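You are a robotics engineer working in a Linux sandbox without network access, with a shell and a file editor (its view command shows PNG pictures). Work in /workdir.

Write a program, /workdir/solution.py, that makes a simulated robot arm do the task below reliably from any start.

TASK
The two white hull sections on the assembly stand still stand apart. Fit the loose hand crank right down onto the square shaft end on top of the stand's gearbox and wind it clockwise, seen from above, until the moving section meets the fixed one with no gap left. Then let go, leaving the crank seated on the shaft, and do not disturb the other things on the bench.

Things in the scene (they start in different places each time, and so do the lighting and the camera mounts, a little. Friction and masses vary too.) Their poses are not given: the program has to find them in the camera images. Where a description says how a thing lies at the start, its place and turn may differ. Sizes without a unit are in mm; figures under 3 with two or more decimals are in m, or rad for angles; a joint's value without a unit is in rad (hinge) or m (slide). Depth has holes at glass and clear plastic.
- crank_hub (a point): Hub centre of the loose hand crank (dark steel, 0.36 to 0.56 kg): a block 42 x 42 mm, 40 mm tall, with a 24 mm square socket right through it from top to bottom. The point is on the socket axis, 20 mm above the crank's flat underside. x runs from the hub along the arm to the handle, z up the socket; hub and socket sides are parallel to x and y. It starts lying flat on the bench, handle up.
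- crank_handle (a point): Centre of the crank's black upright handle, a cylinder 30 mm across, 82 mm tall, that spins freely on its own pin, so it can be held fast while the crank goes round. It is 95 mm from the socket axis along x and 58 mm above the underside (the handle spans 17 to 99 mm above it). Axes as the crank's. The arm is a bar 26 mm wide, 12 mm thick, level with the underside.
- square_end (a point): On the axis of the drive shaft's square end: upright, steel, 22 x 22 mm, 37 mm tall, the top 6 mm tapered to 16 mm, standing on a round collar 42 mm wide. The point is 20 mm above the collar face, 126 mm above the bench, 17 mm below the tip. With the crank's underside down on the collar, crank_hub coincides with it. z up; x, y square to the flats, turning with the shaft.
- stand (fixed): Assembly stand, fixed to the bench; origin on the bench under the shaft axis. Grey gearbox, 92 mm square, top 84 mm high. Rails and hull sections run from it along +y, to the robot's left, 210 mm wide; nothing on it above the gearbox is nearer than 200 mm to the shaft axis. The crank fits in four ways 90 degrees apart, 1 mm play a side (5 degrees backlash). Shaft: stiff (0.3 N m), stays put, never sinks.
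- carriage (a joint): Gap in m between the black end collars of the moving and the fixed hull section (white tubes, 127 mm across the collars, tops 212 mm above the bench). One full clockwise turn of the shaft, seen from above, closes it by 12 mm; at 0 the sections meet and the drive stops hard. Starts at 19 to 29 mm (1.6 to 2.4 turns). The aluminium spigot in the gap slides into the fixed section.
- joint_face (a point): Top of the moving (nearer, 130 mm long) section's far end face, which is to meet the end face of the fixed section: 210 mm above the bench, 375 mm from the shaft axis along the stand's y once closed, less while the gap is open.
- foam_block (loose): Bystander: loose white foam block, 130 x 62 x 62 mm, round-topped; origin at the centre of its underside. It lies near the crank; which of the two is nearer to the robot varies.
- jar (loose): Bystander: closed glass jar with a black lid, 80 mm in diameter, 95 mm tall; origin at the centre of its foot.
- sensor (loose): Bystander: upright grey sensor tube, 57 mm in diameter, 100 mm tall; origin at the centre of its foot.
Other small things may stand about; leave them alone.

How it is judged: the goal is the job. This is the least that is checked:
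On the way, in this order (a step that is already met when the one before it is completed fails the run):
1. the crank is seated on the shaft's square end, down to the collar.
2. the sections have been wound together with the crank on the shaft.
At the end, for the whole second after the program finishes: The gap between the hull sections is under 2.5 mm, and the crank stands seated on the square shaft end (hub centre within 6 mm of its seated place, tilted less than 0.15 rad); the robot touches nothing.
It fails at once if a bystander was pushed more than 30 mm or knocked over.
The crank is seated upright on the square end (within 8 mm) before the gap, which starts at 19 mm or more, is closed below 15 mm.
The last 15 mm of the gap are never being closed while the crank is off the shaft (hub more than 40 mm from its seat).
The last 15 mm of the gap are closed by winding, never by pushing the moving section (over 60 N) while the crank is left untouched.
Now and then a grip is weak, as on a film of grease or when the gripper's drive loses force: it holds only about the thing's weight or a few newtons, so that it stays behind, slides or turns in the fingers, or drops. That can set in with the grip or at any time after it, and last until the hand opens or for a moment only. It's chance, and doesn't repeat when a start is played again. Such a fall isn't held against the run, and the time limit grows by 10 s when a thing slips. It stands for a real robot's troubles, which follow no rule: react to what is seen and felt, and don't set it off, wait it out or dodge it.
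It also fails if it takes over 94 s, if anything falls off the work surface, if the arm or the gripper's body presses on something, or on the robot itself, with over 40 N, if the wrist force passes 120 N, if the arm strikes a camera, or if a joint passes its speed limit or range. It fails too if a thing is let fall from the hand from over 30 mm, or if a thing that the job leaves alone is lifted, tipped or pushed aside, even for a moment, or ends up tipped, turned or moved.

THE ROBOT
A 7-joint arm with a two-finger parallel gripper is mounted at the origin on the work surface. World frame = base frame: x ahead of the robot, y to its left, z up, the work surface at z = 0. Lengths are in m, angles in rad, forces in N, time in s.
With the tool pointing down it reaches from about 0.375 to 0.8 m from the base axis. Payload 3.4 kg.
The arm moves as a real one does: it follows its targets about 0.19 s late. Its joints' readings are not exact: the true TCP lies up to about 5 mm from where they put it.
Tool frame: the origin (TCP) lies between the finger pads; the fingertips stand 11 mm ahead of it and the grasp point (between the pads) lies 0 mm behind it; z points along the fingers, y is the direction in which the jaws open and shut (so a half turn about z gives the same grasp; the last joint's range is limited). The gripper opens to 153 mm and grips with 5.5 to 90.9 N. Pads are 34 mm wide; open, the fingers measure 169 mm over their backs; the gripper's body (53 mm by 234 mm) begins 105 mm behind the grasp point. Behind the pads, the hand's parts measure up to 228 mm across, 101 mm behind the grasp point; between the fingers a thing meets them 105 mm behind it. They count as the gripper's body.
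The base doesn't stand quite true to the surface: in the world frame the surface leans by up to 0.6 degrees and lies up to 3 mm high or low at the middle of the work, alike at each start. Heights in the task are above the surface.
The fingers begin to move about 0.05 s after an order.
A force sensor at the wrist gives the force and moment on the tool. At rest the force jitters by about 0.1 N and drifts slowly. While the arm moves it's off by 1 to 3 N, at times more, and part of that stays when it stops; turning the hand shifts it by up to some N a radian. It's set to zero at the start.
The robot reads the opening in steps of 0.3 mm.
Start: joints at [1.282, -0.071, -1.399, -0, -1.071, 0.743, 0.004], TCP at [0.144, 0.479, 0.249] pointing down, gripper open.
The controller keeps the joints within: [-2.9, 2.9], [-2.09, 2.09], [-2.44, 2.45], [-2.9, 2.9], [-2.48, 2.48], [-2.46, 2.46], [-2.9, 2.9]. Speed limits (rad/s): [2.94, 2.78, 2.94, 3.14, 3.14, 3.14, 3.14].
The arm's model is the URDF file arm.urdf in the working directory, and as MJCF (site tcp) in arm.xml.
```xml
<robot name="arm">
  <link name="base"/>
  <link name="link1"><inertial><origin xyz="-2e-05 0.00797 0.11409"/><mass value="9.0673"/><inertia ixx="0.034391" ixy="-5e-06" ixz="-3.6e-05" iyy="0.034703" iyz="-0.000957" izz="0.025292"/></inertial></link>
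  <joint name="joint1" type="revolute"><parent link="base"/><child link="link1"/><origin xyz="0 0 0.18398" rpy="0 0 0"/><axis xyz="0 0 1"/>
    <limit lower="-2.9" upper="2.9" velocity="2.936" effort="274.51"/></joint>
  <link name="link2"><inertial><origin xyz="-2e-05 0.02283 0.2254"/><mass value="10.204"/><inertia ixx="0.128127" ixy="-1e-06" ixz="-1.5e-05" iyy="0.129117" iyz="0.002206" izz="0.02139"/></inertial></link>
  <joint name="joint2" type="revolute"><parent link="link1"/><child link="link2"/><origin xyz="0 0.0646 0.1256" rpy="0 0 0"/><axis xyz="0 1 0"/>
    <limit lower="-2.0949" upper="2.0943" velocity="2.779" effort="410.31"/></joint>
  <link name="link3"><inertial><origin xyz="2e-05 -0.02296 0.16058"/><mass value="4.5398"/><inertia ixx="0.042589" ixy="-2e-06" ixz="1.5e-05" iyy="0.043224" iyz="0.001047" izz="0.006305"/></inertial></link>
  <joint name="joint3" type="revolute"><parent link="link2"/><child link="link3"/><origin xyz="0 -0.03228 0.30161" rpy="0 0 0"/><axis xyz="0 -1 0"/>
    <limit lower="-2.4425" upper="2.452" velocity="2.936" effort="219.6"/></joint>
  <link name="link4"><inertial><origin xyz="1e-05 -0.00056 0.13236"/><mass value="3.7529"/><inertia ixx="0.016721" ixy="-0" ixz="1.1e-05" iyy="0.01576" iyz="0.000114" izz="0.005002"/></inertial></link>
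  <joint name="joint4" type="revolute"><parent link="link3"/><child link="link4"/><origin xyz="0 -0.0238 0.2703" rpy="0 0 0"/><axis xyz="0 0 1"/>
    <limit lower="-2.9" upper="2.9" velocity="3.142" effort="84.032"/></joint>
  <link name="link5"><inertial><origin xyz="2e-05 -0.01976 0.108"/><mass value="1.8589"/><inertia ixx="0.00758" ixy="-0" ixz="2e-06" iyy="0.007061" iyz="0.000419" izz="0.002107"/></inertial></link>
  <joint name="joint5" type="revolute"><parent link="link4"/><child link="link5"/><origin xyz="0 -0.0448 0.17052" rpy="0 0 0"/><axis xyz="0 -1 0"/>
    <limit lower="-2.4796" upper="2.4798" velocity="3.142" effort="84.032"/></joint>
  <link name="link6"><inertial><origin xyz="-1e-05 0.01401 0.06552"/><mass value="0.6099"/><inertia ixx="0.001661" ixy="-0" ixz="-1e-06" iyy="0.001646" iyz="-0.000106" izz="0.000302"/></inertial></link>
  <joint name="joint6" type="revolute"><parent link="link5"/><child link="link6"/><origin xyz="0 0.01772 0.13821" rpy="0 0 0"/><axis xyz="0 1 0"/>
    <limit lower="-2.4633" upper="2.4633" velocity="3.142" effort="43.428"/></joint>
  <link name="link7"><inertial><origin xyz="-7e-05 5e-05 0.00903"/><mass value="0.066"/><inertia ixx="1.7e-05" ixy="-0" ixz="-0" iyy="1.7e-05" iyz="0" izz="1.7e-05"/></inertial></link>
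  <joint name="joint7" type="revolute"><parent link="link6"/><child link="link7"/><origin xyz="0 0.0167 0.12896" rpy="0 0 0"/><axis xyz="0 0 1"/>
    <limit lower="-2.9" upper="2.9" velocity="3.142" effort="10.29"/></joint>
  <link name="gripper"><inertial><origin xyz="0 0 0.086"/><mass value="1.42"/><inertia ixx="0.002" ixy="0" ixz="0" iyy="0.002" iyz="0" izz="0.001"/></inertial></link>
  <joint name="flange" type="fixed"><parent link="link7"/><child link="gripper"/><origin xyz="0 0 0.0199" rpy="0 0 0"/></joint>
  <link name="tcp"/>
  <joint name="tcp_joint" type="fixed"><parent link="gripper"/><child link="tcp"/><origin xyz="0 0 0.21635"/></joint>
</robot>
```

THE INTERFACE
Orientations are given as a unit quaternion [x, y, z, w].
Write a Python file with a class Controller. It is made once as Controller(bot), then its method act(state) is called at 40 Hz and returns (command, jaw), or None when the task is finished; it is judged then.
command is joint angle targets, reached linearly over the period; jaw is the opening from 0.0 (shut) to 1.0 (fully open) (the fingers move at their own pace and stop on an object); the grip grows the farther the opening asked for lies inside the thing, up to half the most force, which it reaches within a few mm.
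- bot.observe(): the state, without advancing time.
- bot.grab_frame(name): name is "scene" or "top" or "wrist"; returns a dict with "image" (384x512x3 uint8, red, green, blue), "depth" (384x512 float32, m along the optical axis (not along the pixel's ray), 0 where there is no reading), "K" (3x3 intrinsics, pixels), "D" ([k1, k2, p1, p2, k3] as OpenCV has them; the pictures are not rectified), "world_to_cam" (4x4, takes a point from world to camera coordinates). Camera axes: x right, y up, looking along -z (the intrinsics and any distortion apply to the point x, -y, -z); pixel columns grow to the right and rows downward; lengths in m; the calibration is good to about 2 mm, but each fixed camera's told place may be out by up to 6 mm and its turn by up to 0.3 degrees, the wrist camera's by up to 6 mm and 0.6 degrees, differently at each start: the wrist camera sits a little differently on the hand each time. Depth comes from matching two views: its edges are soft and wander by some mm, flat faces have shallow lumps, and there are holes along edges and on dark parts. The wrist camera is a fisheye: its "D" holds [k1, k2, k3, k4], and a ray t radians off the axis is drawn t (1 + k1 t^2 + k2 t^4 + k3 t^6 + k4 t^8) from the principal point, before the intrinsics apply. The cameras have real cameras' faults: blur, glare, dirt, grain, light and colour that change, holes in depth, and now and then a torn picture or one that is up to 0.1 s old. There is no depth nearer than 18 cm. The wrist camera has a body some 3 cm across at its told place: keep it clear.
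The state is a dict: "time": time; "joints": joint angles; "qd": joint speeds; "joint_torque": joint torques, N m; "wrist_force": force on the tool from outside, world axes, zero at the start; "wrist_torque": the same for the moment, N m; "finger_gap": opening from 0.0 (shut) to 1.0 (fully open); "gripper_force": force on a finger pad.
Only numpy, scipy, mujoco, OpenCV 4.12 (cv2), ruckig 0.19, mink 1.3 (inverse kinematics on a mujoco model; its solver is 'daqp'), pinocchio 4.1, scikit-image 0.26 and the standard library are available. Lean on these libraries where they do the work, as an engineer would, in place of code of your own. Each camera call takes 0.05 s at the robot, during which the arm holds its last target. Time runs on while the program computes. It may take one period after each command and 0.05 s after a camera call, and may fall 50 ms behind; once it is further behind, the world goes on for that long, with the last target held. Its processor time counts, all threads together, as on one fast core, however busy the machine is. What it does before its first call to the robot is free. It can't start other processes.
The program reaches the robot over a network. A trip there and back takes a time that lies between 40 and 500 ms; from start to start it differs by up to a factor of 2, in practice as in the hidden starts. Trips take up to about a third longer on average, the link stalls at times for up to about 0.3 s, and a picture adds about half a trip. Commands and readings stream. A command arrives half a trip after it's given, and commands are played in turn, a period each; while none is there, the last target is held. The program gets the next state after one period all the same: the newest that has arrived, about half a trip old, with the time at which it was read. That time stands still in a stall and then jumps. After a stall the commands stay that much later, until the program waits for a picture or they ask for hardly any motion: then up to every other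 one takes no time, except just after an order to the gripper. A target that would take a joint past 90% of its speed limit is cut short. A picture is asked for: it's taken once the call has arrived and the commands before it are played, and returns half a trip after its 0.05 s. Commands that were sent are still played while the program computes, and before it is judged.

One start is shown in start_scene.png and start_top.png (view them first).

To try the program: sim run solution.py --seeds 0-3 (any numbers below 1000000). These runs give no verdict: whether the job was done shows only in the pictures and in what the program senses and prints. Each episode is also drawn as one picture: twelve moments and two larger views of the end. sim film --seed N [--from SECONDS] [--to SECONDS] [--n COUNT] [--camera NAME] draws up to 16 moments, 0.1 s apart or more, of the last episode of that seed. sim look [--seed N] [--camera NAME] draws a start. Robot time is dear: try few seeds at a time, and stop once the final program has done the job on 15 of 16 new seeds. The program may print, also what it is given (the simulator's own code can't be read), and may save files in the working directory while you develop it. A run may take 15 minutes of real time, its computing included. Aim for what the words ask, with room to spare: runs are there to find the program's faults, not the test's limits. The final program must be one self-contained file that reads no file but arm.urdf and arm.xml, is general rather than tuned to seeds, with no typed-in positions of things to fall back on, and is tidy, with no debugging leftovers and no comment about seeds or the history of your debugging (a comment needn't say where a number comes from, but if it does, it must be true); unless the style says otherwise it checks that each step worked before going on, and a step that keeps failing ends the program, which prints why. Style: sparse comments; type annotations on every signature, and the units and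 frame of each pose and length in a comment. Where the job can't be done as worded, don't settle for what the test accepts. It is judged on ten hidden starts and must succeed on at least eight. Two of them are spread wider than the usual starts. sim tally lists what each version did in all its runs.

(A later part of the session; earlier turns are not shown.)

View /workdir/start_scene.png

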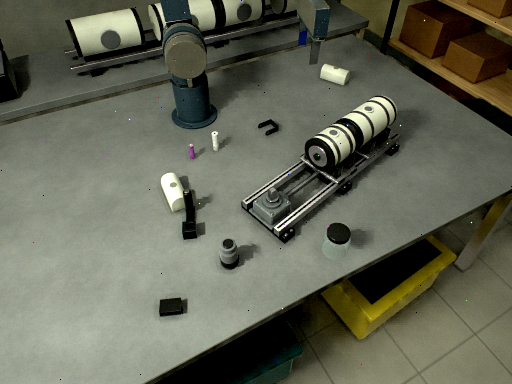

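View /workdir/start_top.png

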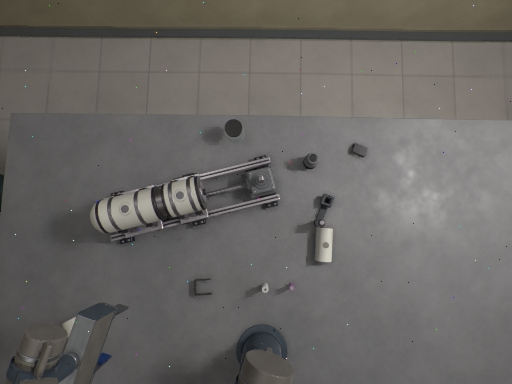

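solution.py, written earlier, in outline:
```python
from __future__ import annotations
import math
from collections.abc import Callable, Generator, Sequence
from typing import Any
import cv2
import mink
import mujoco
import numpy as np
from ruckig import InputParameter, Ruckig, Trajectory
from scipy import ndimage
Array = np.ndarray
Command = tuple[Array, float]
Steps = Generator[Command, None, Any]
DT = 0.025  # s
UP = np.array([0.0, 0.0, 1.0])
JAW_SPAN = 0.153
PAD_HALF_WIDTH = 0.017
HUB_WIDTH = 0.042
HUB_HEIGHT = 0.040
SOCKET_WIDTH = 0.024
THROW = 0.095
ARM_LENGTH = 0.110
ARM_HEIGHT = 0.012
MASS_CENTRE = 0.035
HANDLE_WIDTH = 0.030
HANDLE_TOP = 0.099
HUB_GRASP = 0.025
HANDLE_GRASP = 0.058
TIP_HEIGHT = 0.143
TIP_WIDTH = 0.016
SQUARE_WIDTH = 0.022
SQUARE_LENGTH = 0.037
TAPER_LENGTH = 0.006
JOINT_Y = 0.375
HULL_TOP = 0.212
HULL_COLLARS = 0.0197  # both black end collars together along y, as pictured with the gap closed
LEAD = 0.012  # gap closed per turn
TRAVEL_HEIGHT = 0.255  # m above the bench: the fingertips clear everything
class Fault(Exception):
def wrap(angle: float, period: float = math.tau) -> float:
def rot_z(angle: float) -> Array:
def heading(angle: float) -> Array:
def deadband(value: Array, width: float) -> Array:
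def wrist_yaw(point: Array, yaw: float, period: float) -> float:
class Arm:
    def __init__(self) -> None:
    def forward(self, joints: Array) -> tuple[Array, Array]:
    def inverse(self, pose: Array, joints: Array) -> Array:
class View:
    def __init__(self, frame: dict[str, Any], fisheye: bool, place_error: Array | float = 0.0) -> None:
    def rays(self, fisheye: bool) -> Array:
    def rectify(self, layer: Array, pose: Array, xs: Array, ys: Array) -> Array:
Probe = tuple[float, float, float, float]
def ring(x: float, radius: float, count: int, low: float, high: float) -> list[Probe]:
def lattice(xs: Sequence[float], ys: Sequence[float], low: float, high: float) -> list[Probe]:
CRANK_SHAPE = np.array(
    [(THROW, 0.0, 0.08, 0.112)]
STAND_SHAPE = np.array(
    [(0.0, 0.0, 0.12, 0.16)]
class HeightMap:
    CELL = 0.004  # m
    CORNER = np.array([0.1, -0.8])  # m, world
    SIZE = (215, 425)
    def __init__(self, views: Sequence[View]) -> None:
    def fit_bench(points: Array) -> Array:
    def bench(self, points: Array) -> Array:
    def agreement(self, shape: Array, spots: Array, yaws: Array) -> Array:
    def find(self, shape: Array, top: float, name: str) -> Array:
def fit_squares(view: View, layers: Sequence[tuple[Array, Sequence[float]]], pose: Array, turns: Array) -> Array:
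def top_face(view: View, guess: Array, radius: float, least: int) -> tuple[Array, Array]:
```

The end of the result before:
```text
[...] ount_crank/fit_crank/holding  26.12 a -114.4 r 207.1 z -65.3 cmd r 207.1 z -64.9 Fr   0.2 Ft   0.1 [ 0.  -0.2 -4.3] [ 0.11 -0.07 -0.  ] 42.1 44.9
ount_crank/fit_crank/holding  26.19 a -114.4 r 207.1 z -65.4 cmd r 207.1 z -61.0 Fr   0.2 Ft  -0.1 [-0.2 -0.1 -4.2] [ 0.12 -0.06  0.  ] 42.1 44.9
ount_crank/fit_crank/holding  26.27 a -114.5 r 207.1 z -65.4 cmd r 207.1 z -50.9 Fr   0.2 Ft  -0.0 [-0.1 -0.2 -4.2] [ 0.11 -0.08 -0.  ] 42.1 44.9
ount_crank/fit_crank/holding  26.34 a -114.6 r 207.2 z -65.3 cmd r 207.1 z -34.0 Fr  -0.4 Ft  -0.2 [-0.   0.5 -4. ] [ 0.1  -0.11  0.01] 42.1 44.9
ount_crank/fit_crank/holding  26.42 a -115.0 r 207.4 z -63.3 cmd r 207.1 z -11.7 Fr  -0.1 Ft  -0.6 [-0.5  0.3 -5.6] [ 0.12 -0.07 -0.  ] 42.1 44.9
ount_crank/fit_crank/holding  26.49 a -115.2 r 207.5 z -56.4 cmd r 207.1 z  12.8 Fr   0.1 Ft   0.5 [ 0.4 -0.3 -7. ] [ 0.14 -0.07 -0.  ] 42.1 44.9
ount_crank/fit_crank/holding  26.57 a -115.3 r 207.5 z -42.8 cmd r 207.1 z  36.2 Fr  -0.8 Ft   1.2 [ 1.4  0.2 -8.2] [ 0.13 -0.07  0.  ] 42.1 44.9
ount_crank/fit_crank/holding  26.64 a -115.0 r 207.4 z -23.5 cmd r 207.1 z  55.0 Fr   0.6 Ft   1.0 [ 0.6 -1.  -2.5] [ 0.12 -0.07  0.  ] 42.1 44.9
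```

```bash
cd /workdir; cat > t8.py <<'E'
from solution import *
import pickle,sys
np.set_printoptions(precision=4,suppress=True,linewidth=170)
A=Arm();rows=[]
for fn in sys.argv[1:]:
    log,fr,info=pickle.load(open(fn,'rb'));r=[];sh=info['shaft']
    for tag,n,f,s in fr:
        if n!='wrist':continue
        tcp,R=A.forward(s['joints']);V=View(f,True,R@info['mount'])
        try:
            if 'measure_shaft' in tag: p=find_shaft(V,sh);ws=[TIP_WIDTH]
            elif 'check_held' in tag: p=find_hub(V,np.r_[tcp+.015*UP,math.atan2(R[1,0],R[0,0])]);ws=[HUB_WIDTH,SOCKET_WIDTH]
            else: continue
        except Fault as e: print(e);continue
        print(tag[-30:],p,(p[:3]-tcp)@R*1e3)
        ax=np.arange(-100,100)*.0003;im=V.rectify(np.log(V.grey+10),p[:4],ax,ax);im=cv2.cvtColor(cv2.normalize(im,None,0,255,cv2.NORM_MINMAX).astype('u1'),8)
        for w in ws:
            h=round(w/.0006)
            for a in(-h,h):
                for b in(-h,h): cv2.circle(im,(100+a,100+b),1,(0,0,255),-1)
        r.append(im)
    r=[x for x in r][-9:];r+=[r[0]*0]*(9-len(r));rows.append(np.hstack(r))
cv2.imwrite('m.png',np.vstack(rows))
E
python t8.py data/run_2244935539.pkl data/run_1209370899.pkl data/run_1209612769.pkl data/run_1211319775.pkl
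```

View /workdir/m.png

```text
retry/measure_shaft [ 0.4507 -0.0811  0.1468 -3.4146] [-56.011   -0.7615 113.1841]
retry/measure_shaft [ 0.4514 -0.079   0.1468 -3.4146] [-56.4055   1.8278 113.1538]
retry/measure_shaft [ 0.4513 -0.0792  0.1465 -3.4058] [-56.3041   1.8143 113.4196]
retry/measure_shaft [ 0.4489 -0.0799  0.1467 -3.3622] [-47.0299  -1.2516  31.2863]
retry/measure_shaft [ 0.4499 -0.0799  0.1465 -3.4058] [-48.5975  -0.9567  30.5844]
retry/measure_shaft [ 0.4491 -0.0778  0.1467 -3.3884] [-47.4244   0.8523  30.2094]
retry/measure_shaft [ 0.4493 -0.078   0.1465 -3.3884] [-47.6815   0.6963  30.2949]
k_crank/check_held/measure_hub [ 0.4018 -0.4073  0.0592 -2.4114  0.0043 -0.0159] [ -1.1795   0.3438 -14.5321]
k_crank/check_held/measure_hub [ 0.4012 -0.4077  0.0592 -2.394   0.0028 -0.017 ] [ -0.4627   0.3285 -14.5588]
t_crank/check_held/measure_hub [ 0.4009 -0.406   0.1969 -2.4026  0.0011 -0.0144] [ -1.4597   0.5847 -14.4239]
t_crank/check_held/measure_hub [ 0.4011 -0.4062  0.1978 -2.4026  0.0006 -0.0144] [ -1.3619   1.0449 -14.2511]
t_crank/check_held/measure_hub [ 0.4489 -0.0781  0.1987  2.8853 -0.0127 -0.0097] [ -0.7732   0.6407 -14.6257]
t_crank/check_held/measure_hub [ 0.4488 -0.0781  0.1986  2.8851 -0.0118 -0.0108] [ -0.6019   0.5896 -14.6185]
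retry/measure_shaft [ 0.5988 -0.1523  0.1491 -3.9852] [-54.1957  -1.4302 103.6667]
retry/measure_shaft [ 0.5987 -0.1521  0.1491 -3.9852] [-54.0339  -0.8113 103.5995]
retry/measure_shaft [ 0.5991 -0.1519  0.1492 -3.9765] [-49.7301   0.2629  30.3869]
retry/measure_shaft [ 0.5989 -0.1517  0.1493 -3.9765] [-49.5381   0.2002  30.2332]
k_crank/check_held/measure_hub [ 0.4407 -0.3125  0.0617 -2.503  -0.0048 -0.0106] [ -0.7892   0.5879 -14.7672]
k_crank/check_held/measure_hub [ 0.4404 -0.3127  0.0617 -2.5031 -0.0014 -0.0123] [ -0.482    0.5392 -14.833 ]
t_crank/check_held/measure_hub [ 0.4395 -0.3117  0.1996 -2.5031 -0.0085 -0.0083] [ -0.6516   0.9132 -14.3676]
t_crank/check_held/measure_hub [ 0.4399 -0.3126  0.2007 -2.5031 -0.0047 -0.0101] [ -0.2651   0.5121 -14.6869]
t_crank/check_held/measure_hub [ 0.5989 -0.1517  0.2013  2.2803 -0.0111  0.0005] [ -0.624   0.744 -14.951]
t_crank/check_held/measure_hub [ 0.5989 -0.152   0.2011  2.3326 -0.0106  0.0048] [ -0.6354   0.4347 -14.7261]
retry/measure_shaft [ 0.6281 -0.159   0.1472 -3.0587] [-49.4925  -0.4715 111.9441]
retry/measure_shaft [ 0.6281 -0.1591  0.1475 -3.0761] [-49.6897   0.4293 111.482 ]
retry/measure_shaft [ 0.6276 -0.1589  0.1472 -3.0674] [-48.5927   0.5925  31.3209]
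retry/measure_shaft [ 0.6275 -0.1588  0.1473 -3.0674] [-49.0202   0.4897  30.4008]
k_crank/check_held/measure_hub [ 0.5729 -0.3885  0.0597 -2.5024 -0.0021 -0.0065] [ -0.1168   0.8462 -14.5949]
k_crank/check_held/measure_hub [ 0.5734 -0.3895  0.0597 -2.5024 -0.0022 -0.0083] [ -0.0247  -0.2915 -14.6846]
t_crank/check_held/measure_hub [ 0.5718 -0.3882  0.1974 -2.5285 -0.0029 -0.0005] [  0.0533   0.7212 -14.3718]
t_crank/check_held/measure_hub [ 0.5724 -0.3888  0.198  -2.5198 -0.0036 -0.0048] [  0.1788   0.4814 -14.0612]
t_crank/check_held/measure_hub [ 0.6273 -0.1605  0.1994 -3.0774 -0.0057 -0.0067] [  0.0237  -0.2488 -14.6732]
t_crank/check_held/measure_hub [ 0.6276 -0.1602  0.1993 -3.0682 -0.0043 -0.0055] [ -0.2563  -0.3035 -14.6965]
retry/measure_shaft [ 0.5101 -0.0692  0.1431 -3.7218] [-55.5311  -2.7497 109.7354]
retry/measure_shaft [ 0.51   -0.069   0.1432 -3.7306] [-55.3133  -2.2073 109.7951]
retry/measure_shaft [ 0.5098 -0.0688  0.143  -3.748 ] [-49.021  -0.121  30.981]
retry/measure_shaft [ 0.5098 -0.0687  0.1429 -3.7568] [-49.3984   0.1191  30.3758]
k_crank/check_held/measure_hub [ 0.4181 -0.2544  0.0552  1.3584  0.0028 -0.0109] [  0.4269   0.3876 -14.6371]
k_crank/check_held/measure_hub [ 0.4182 -0.2543  0.0553  1.3409  0.0045 -0.008 ] [  0.5776   0.5441 -14.6806]
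t_crank/check_held/measure_hub [ 0.4172 -0.2541  0.1933  1.3234  0.     -0.0115] [  0.2981   0.5052 -14.2595]
t_crank/check_held/measure_hub [ 0.4177 -0.2543  0.1943  1.3321  0.0002 -0.0132] [  0.4269   0.4522 -14.4417]
t_crank/check_held/measure_hub [ 0.5095 -0.0698  0.1949  2.4897  0.0111 -0.0018] [  0.1745   0.5209 -14.5828]
t_crank/check_held/measure_hub [ 0.5095 -0.0696  0.195   2.4907  0.0143  0.0011] [  0.2708   0.1411 -14.6497]
```

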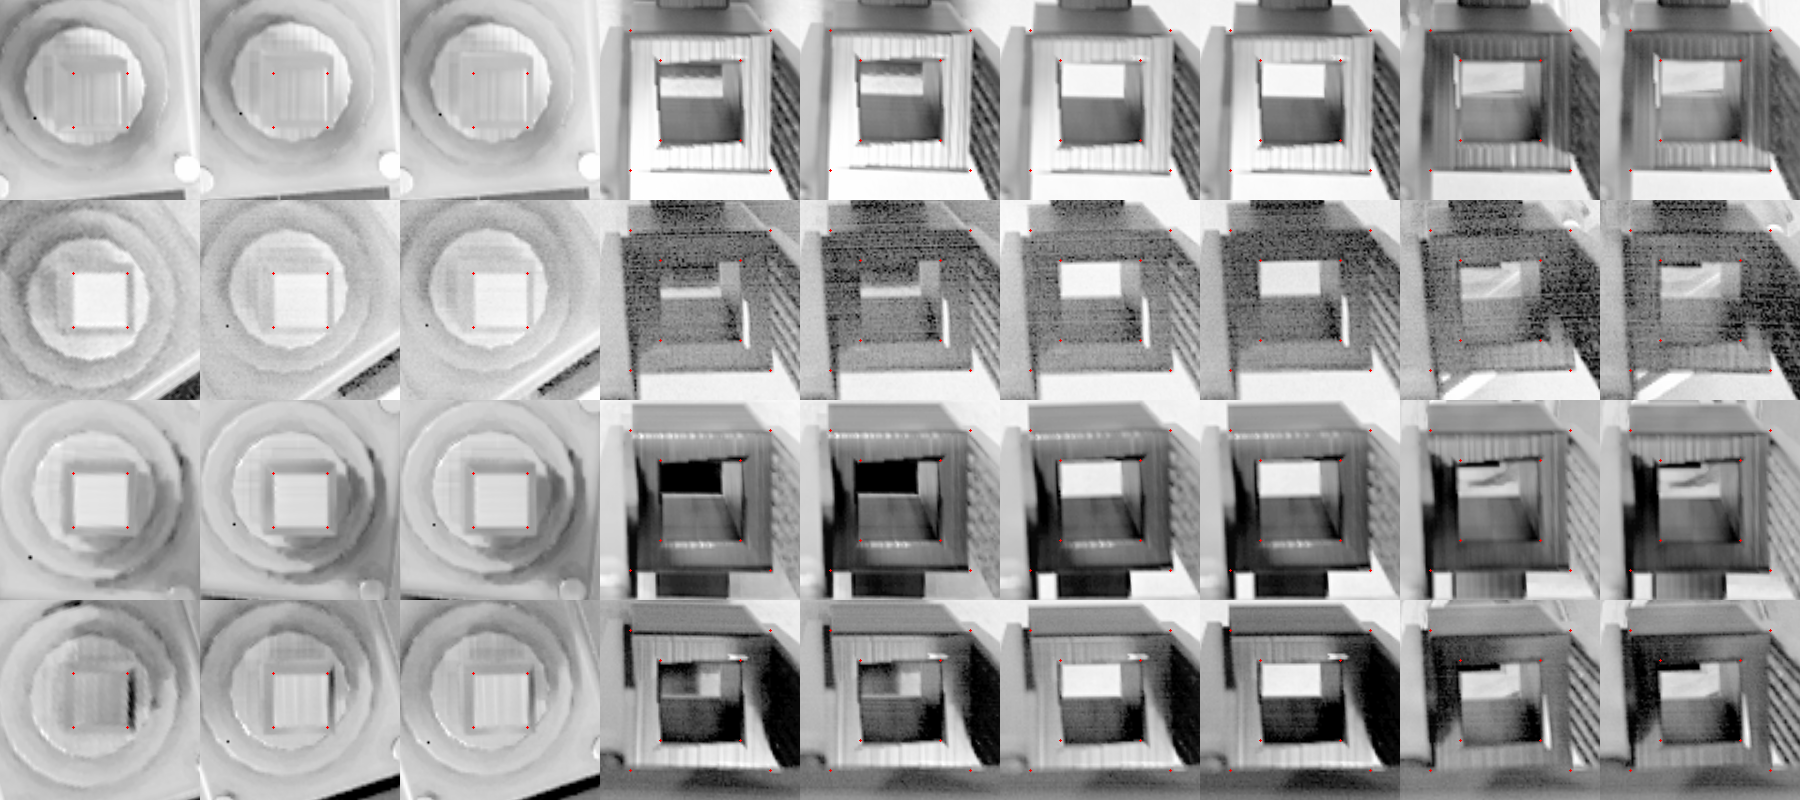

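```bash
cd /workdir; cat > t9.py <<'E'
from solution import *
import pickle,sys,glob
np.set_printoptions(precision=1,suppress=True,linewidth=190,sign=' ')
A=Arm()
for fn in sorted(glob.glob('data/run_*.pkl')):
    log,fr,info=pickle.load(open(fn,'rb'));sh=info['shaft'];print(fn)
    for tag,n,f,s in fr:
        if 'measure_shaft' not in tag:continue
        tcp,R=A.forward(s['joints']);V=View(f,True,R@info['mount'])
        if tcp[2]>.2: continue
        face,_=top_face(V,sh,.03,120);p0=np.r_[face.mean(0),sh[3]]
        o=(raised(V,p0[2]-.009),[.023]);T=np.radians(np.arange(-10,10.1,.5));g=np.log(V.grey+10)
        res=[p0,fit_squares(V,[o],p0,T),fit_squares(V,[o,(g*2,[.016])],p0,T),fit_squares(V,[o,(g*4,[.016])],p0,T),fit_squares(V,[o,(g*3,[.016,.0215])],p0,T)]
        print(*[np.r_[((p-sh)[:3]@rot_z(sh[3]))[:2]*1e3,math.degrees(p[3]-sh[3])] for p in res])
E
python t9.py
```

```text
data/run_1209352875.pkl
[-0.7  0.1  0. ] [-1.7 -1.  -9.5] [-0.3 -0.3  0.5] [-0.3 -0.3  0.5] [-0.3 -0.3  0.5]
[-0.6  0.2  0. ] [-1.5 -1.2  9.5] [-0.2 -0.3 -1. ] [-0.2 -0.2 -0.5] [-0.2 -0.2 -0.5]
data/run_1209370899.pkl
[-0.5 -0.4  0. ] [-1.  -1.2 -8. ] [-0.5 -0.  -1. ] [-0.1 -0.  -0.5] [-0.5 -0.  -0.5]
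[-0.1 -0.1  0. ] [-1.  -0.8 -8.5] [-0.1 -0.1  1. ] [-0.1 -0.1  0.5] [-0.1 -0.1  0. ]
data/run_1209612769.pkl
[-0.4  0.2  0. ] [-0.9 -0.5 -8. ] [-0.  -0.2 -0.5] [-0.  -0.2  0. ] [-0.4 -0.2  0. ]
[-0.2  0.4  0. ] [-1.2 -1.   8.5] [-0.2 -0.  -1.5] [-0.2 -0.  -0.5] [-0.2 -0.   0. ]
data/run_1211319775.pkl
[-0.2  0.   0. ] [-0.8 -0.9 10. ] [-0.2  0.   0. ] [-0.2  0.   0. ] [-0.2 -0.4  1. ]
[-0.  -0.1  0. ] [-1.2 -0.6  6. ] [-0.  -0.1 -1.5] [-0.  -0.1 -0.5] [-0.  -0.1 -0.5]
data/run_2111401748.pkl
[-0.3 -0.1  0. ] [-1.2 -0.4 -8. ] [ 0.1 -0.1  0. ] [ 0.1 -0.1  0. ] [ 0.1 -0.1 -0.5]
[-0.4  0.3  0. ] [-1.5 -0.6  8.5] [-0.  -0.1 -1. ] [-0.  -0.1 -0.5] [-0.4 -0.1 -1.5]
data/run_2244935539.pkl
[-1.7 -0.4  0. ] [-2.6 -0.7 -8. ] [-2.6 -0.6 -8.5] [-2.5 -0.3 -6.5] [-2.8 -1.3  7.5]
[-2.  -0.5  0. ] [-2.4 -0.8 -9. ] [-2.4 -0.4 -6. ] [-2.4 -0.1 -2. ] [-2.8 -0.5 -1.5]
[-1.8 -0.4  0. ] [ -2.7  -1.1 -10. ] [-2.6 -0.5  6.5] [-2.6 -0.5  5.5] [-2.6 -0.5  4.5]
[-1.9 -0.4  0. ] [-2.5 -1.3  9. ] [ -2.7  -0.3 -10. ] [-2.3 -0.3 -8. ] [-2.7 -0.4  3.5]
data/run_2519982873.pkl
[-0.5  0.3  0. ] [-0.5 -0.1  6. ] [-0.1 -0.1 -0.5] [-0.1 -0.1 -0.5] [-0.1 -0.1 -1. ]
[-0.4  0.5  0. ] [-0.8  0.   5.5] [ 0.   0.1  1. ] [ 0.   0.1  0.5] [ 0.   0.1  0.5]
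data/run_596502844.pkl
[-0.1 -0.3  0. ] [-0.8 -0.8  8.5] [-0.1 -0.3 -1.5] [-0.1 -0.3 -0.5] [-0.1 -0.3 -0.5]
[ 0.1 -0.2  0. ] [-0.7 -0.3  9.5] [-0.3 -0.2  0. ] [ 0.1 -0.2  0. ] [ 0.1 -0.2  0. ]
```

```bash
cd /workdir; cat > t9.py <<'E'
from solution import *
import pickle,sys,glob
np.set_printoptions(precision=1,suppress=True,linewidth=190,sign=' ')
A=Arm();ax=np.arange(-60,61)*.0004;X,Y=np.meshgrid(ax,ax,indexing='ij');Rr=np.hypot(X,Y);H=[]
def gm(p,sig,r):
    g=ndimage.gaussian_filter(p,sig,order=(1,0))+1j*ndimage.gaussian_filter(p,sig,order=(0,1));m=Rr<r
    z=(g[m]**4/(abs(g[m])**2+1e-12)).sum();return math.degrees(np.angle(z)/4),abs(z)/(abs(g[m])**2).sum()
for fn in sorted(glob.glob('data/run_*.pkl')):
    log,fr,info=pickle.load(open(fn,'rb'));sh=info['shaft'];print(fn)
    for tag,n,f,s in fr:
        tcp,R=A.forward(s['joints'])
        if 'check_held' in tag:
            V=View(f,True,R@info['mount']);y=math.atan2(R[1,0],R[0,0]);p=find_hub(V,np.r_[tcp+.015*UP,y])[:4];p[3]=y;r=[]
            for a,b in((.043,.023),(.044,.022),(.045,.021),(.044,.024),(.042,.024)):
                q=fit_squares(V,[(raised(V,p[2]-.004),[a,b])],p,np.radians(np.arange(-8,8.1,1)));r.append([math.degrees(q[3]-y),*(((q[:3]-tcp)@R)[:2]*1e3)])
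            H.append(r)
        if 'measure_shaft' not in tag:continue
        V=View(f,True,R@info['mount'])
        face,_=top_face(V,sh,.03,120);p0=np.r_[face.mean(0),sh[3]]
        L=raised(V,p0[2]-.009);T=np.radians(np.arange(-10,10.1,.5));g=np.log(V.grey+10)
        res=[fit_squares(V,[(L,[w])],p0,T) for w in(.024,.025,.026)]+[fit_squares(V,[(L,[.025]),(3*g,[.016])],p0,T)]
        print(round(tcp[2],2),*[np.r_[((p-sh)[:3]@rot_z(sh[3]))[:2]*1e3,math.degrees(p[3]-sh[3])] for p in res],np.array(gm(V.rectify(L,p0,ax,ax),3,.022)),np.array(gm(V.rectify(g,p0,ax,ax),1.5,.015)),np.array(gm(V.rectify(g,p0,ax,ax),1.5,.0125)))
H=np.array(H);print(H.mean(0).round(2).tolist(),H.std(0).round(2).tolist())
E
python t9.py
```

```text
data/run_1209352875.pkl
0.25 [-2.1 -1.3 10. ] [-1.8 -2.3  1. ] [-1.8 -2.3  0. ] [-0.6  0.1  0. ] [ 0.5  0.7] [-1.   0.8] [-1.1  0.9]
0.25 [-2.2 -0.7 10. ] [-1.9 -2.1  0.5] [-2.  -2.1 -0.5] [-0.8 -0.1 -0.5] [-1.2  0.6] [-1.1  0.8] [-1.   0.9]
0.17 [-1.4 -0.4 10. ] [-1.4 -0.4 10. ] [ 0.3 -3.6 -3. ] [ 0.1  0.1  0.5] [-1.4  0.7] [-0.5  0.8] [-0.7  0.9]
0.17 [ -1.5  -0.5 -10. ] [ 0.5 -3.4  4. ] [ 1.5 -3.4  1.5] [-0.2  0.2  0. ] [ 0.1  0.8] [-0.1  0.8] [-0.5  0.9]
data/run_1209370899.pkl
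0.25 [ 0.8 -2.3  0. ] [ 0.9 -2.3  1. ] [ 0.7 -2.2  5. ] [ 0.   0.5 -0.5] [ 0.9  0.8] [-0.   0.7] [-0.   0.8]
0.25 [ 0.8 -2.  -0.5] [ 0.4 -1.9  0.5] [ 0.4 -1.9  0.5] [-0.   0.5  0. ] [ 1.1  0.7] [-0.5  0.8] [-0.6  0.8]
0.18 [ -1.   -1.1 -10. ] [-0.7 -3.7 10. ] [ 1.6 -3.6  0.5] [-0.1 -0.   0.5] [-0.   0.7] [ 1.   0.6] [ 0.6  0.8]
0.18 [ -1.1  -0.8 -10. ] [ 0.9 -3.7  4. ] [ 1.5 -3.7  1. ] [ 0.3  0.3  0. ] [-0.8  0.8] [-0.1  0.6] [ 0.1  0.8]
data/run_1209612769.pkl
0.26 [ -0.9  -1.  -10. ] [-1.9 -2.2  0. ] [-1.4 -2.3  0.5] [-0.7  0.2 -0.5] [ 0.4  0.7] [-0.3  0.7] [-0.5  0.8]
0.26 [-1.3 -2.3  0.5] [-1.3 -2.3  1. ] [ 1.1 -2.3  2. ] [-0.6  0.1 -0.5] [ 0.7  0.7] [ 0.1  0.7] [ 0.4  0.8]
0.18 [ -0.9  -0.5 -10. ] [ -0.9  -0.5 -10. ] [ 1.7 -3.3  1. ] [-0.  -0.1  0.5] [-0.4  0.7] [-0.6  0.8] [-0.9  0.9]
0.18 [-0.7 -0.9 10. ] [-0.4 -2.9 10. ] [ 1.9 -3.2  0.5] [ 0.2 -0.   0. ] [ 0.5  0.8] [-0.7  0.8] [-0.6  0.9]
data/run_1211319775.pkl
0.25 [-0.5 -2.3  3. ] [-0.5 -2.3  1. ] [-0.7 -2.4 -3. ] [-0.6  0.1  1. ] [ 1.6  0.7] [ 1.2  0.6] [ 1.   0.7]
0.25 [-0.2 -2.4  2.5] [-0.5 -2.4  4.5] [ 1.3 -2.1  0. ] [-0.7  0.3  0.5] [ 2.2  0.7] [ 0.1  0.7] [ 0.4  0.8]
0.17 [ -0.7  -0.7 -10. ] [ -1.3  -3.8 -10. ] [ 2.2 -3.6 -0.5] [ 0.2  0.   0. ] [ 1.6  0.8] [ 1.4  0.8] [ 0.6  0.8]
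0.17 [-0.8 -0.6 10. ] [-0.7 -3.  10. ] [ 2.4 -3.7  0. ] [-0.  -0.1 -1. ] [ 1.4  0.7] [ 1.   0.8] [ 0.4  0.8]
data/run_2111401748.pkl
0.25 [ -1.5  -2.2 -10. ] [-3.2 -2.8  0. ] [-2.8 -2.8  0.5] [-0.4 -0.4  0. ] [-1.2  0.6] [-0.7  0.8] [-0.9  0.9]
0.25 [-1.3 -3.  -0.5] [-1.3 -3.  -0.5] [-4.1 -2.5 -0.5] [-0.5 -0.2  0. ] [ 1.5  0.6] [-0.3  0.8] [-0.5  0.9]
0.18 [ -1.3  -0.8 -10. ] [-0.2 -3.3 10. ] [ 1.7 -3.3  1. ] [ 0.1 -0.1  0. ] [-0.4  0.8] [ 0.2  0.8] [-0.2  0.9]
0.18 [ -0.5  -0.5 -10. ] [ -1.   -3.2 -10. ] [ 2.  -3.2  0.5] [ 0.  -0.1  0.5] [ 0.1  0.8] [ 0.3  0.8] [-0.2  0.9]
data/run_2244935539.pkl
0.26 [-3.1 -2.6  2.5] [-2.8 -2.2  0. ] [-4.9 -2.1 -2. ] [-2.4  2.6 -0.5] [-2.2  0.7] [-1.6  0.6] [-0.8  0.8]
0.26 [-2.8 -2.4 -3.5] [-2.8 -2.4 -3. ] [-0.8 -2.4 -2. ] [-2.7  0.4 -2.5] [-1.6  0.7] [-1.4  0.6] [-1.   0.8]
0.26 [-3.  -2.2 -1.5] [-3.  -2.2 -2. ] [-0.9 -2.3 -1. ] [-2.5  0.6 -0.5] [-1.   0.7] [-1.5  0.6] [-0.7  0.8]
0.18 [ -2.6  -1.  -10. ] [ -3.1  -3.8 -10. ] [-0.5 -4.   0. ] [-0.5  1.6  0.5] [-0.7  0.8] [-7.6  0.2] [ 0.8  0.6]
0.18 [ -2.   -0.9 -10. ] [-1.8 -3.7 10. ] [-0.3 -3.6  1. ] [-1.1  1.9 -2. ] [-0.9  0.8] [-6.9  0.2] [ 1.6  0.6]
0.18 [-2.5 -0.9 10. ] [-2.4 -3.8 10. ] [-0.1 -3.6  1.5] [-0.2 -0.  -0.5] [-1.1  0.8] [-6.6  0.2] [ 1.1  0.6]
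0.18 [-2.9 -1.4 10. ] [-0.3 -4.  -0.5] [-0.7 -4.   0. ] [-0.2  1.6 -1. ] [-1.1  0.8] [-5.9  0.2] [ 1.2  0.7]
data/run_2519982873.pkl
0.26 [-1.5 -0.8 -2. ] [-1.9 -0.8 -2. ] [-1.5 -0.8 -2.5] [-0.6  1.2  0. ] [-0.5  0.7] [-0.3  0.7] [ 0.2  0.8]
0.26 [-1.6  0.4 10. ] [-1.7 -0.6 -2.5] [ 0.3 -0.7 -2. ] [-0.4  1.  -0.5] [ 0.9  0.8] [-0.   0.7] [ 0.4  0.8]
0.17 [-0.4 -0.1 10. ] [ 0.1 -3.2 10. ] [ 1.9 -2.8  1. ] [ 0.3 -0.1  0. ] [-0.4  0.8] [-1.   0.7] [-0.2  0.8]
0.17 [ -0.9  -0.3 -10. ] [ -0.9  -0.3 -10. ] [ 1.5 -3.2 -1. ] [ 0.   0.1  0. ] [-0.6  0.7] [ 0.3  0.7] [ 0.6  0.8]
data/run_596502844.pkl
0.25 [-0.3 -2.1 -0.5] [-0.3 -2.1 -0.5] [-0.2 -1.7  1.5] [-0.3  0.7  0. ] [-0.1  0.7] [-0.2  0.8] [-0.3  0.8]
0.25 [  0.3   0.1 -10. ] [-0.1 -1.8 -0.5] [-2.9 -1.8 -0.5] [-0.5  0.6  0. ] [ 0.5  0.7] [ 0.6  0.8] [ 0.7  0.8]
0.18 [ -0.1  -0.7 -10. ] [ -0.6  -3.4 -10. ] [ 2.  -3.4  1. ] [-0.1 -0.3 -0.5] [ 0.6  0.8] [ 0.6  0.8] [ 0.3  0.9]
0.18 [-0.7 -0.3 10. ] [ -0.5  -3.3 -10. ] [ 2.2 -3.7  1.5] [ 0.1 -0.2  0.5] [-0.1  0.7] [ 0.5  0.7] [ 0.6  0.9]
[[-0.81, -0.28, 0.8], [-2.69, -0.3, 0.25], [-3.38, -0.46, -0.2], [0.17, -0.32, 0.8], [0.42, -0.33, 0.79]] [[1.51, 0.62, 0.27], [2.24, 0.59, 1.04], [4.68, 0.61, 1.43], [3.14, 0.75, 0.26], [2.54, 0.7, 0.28]]
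```

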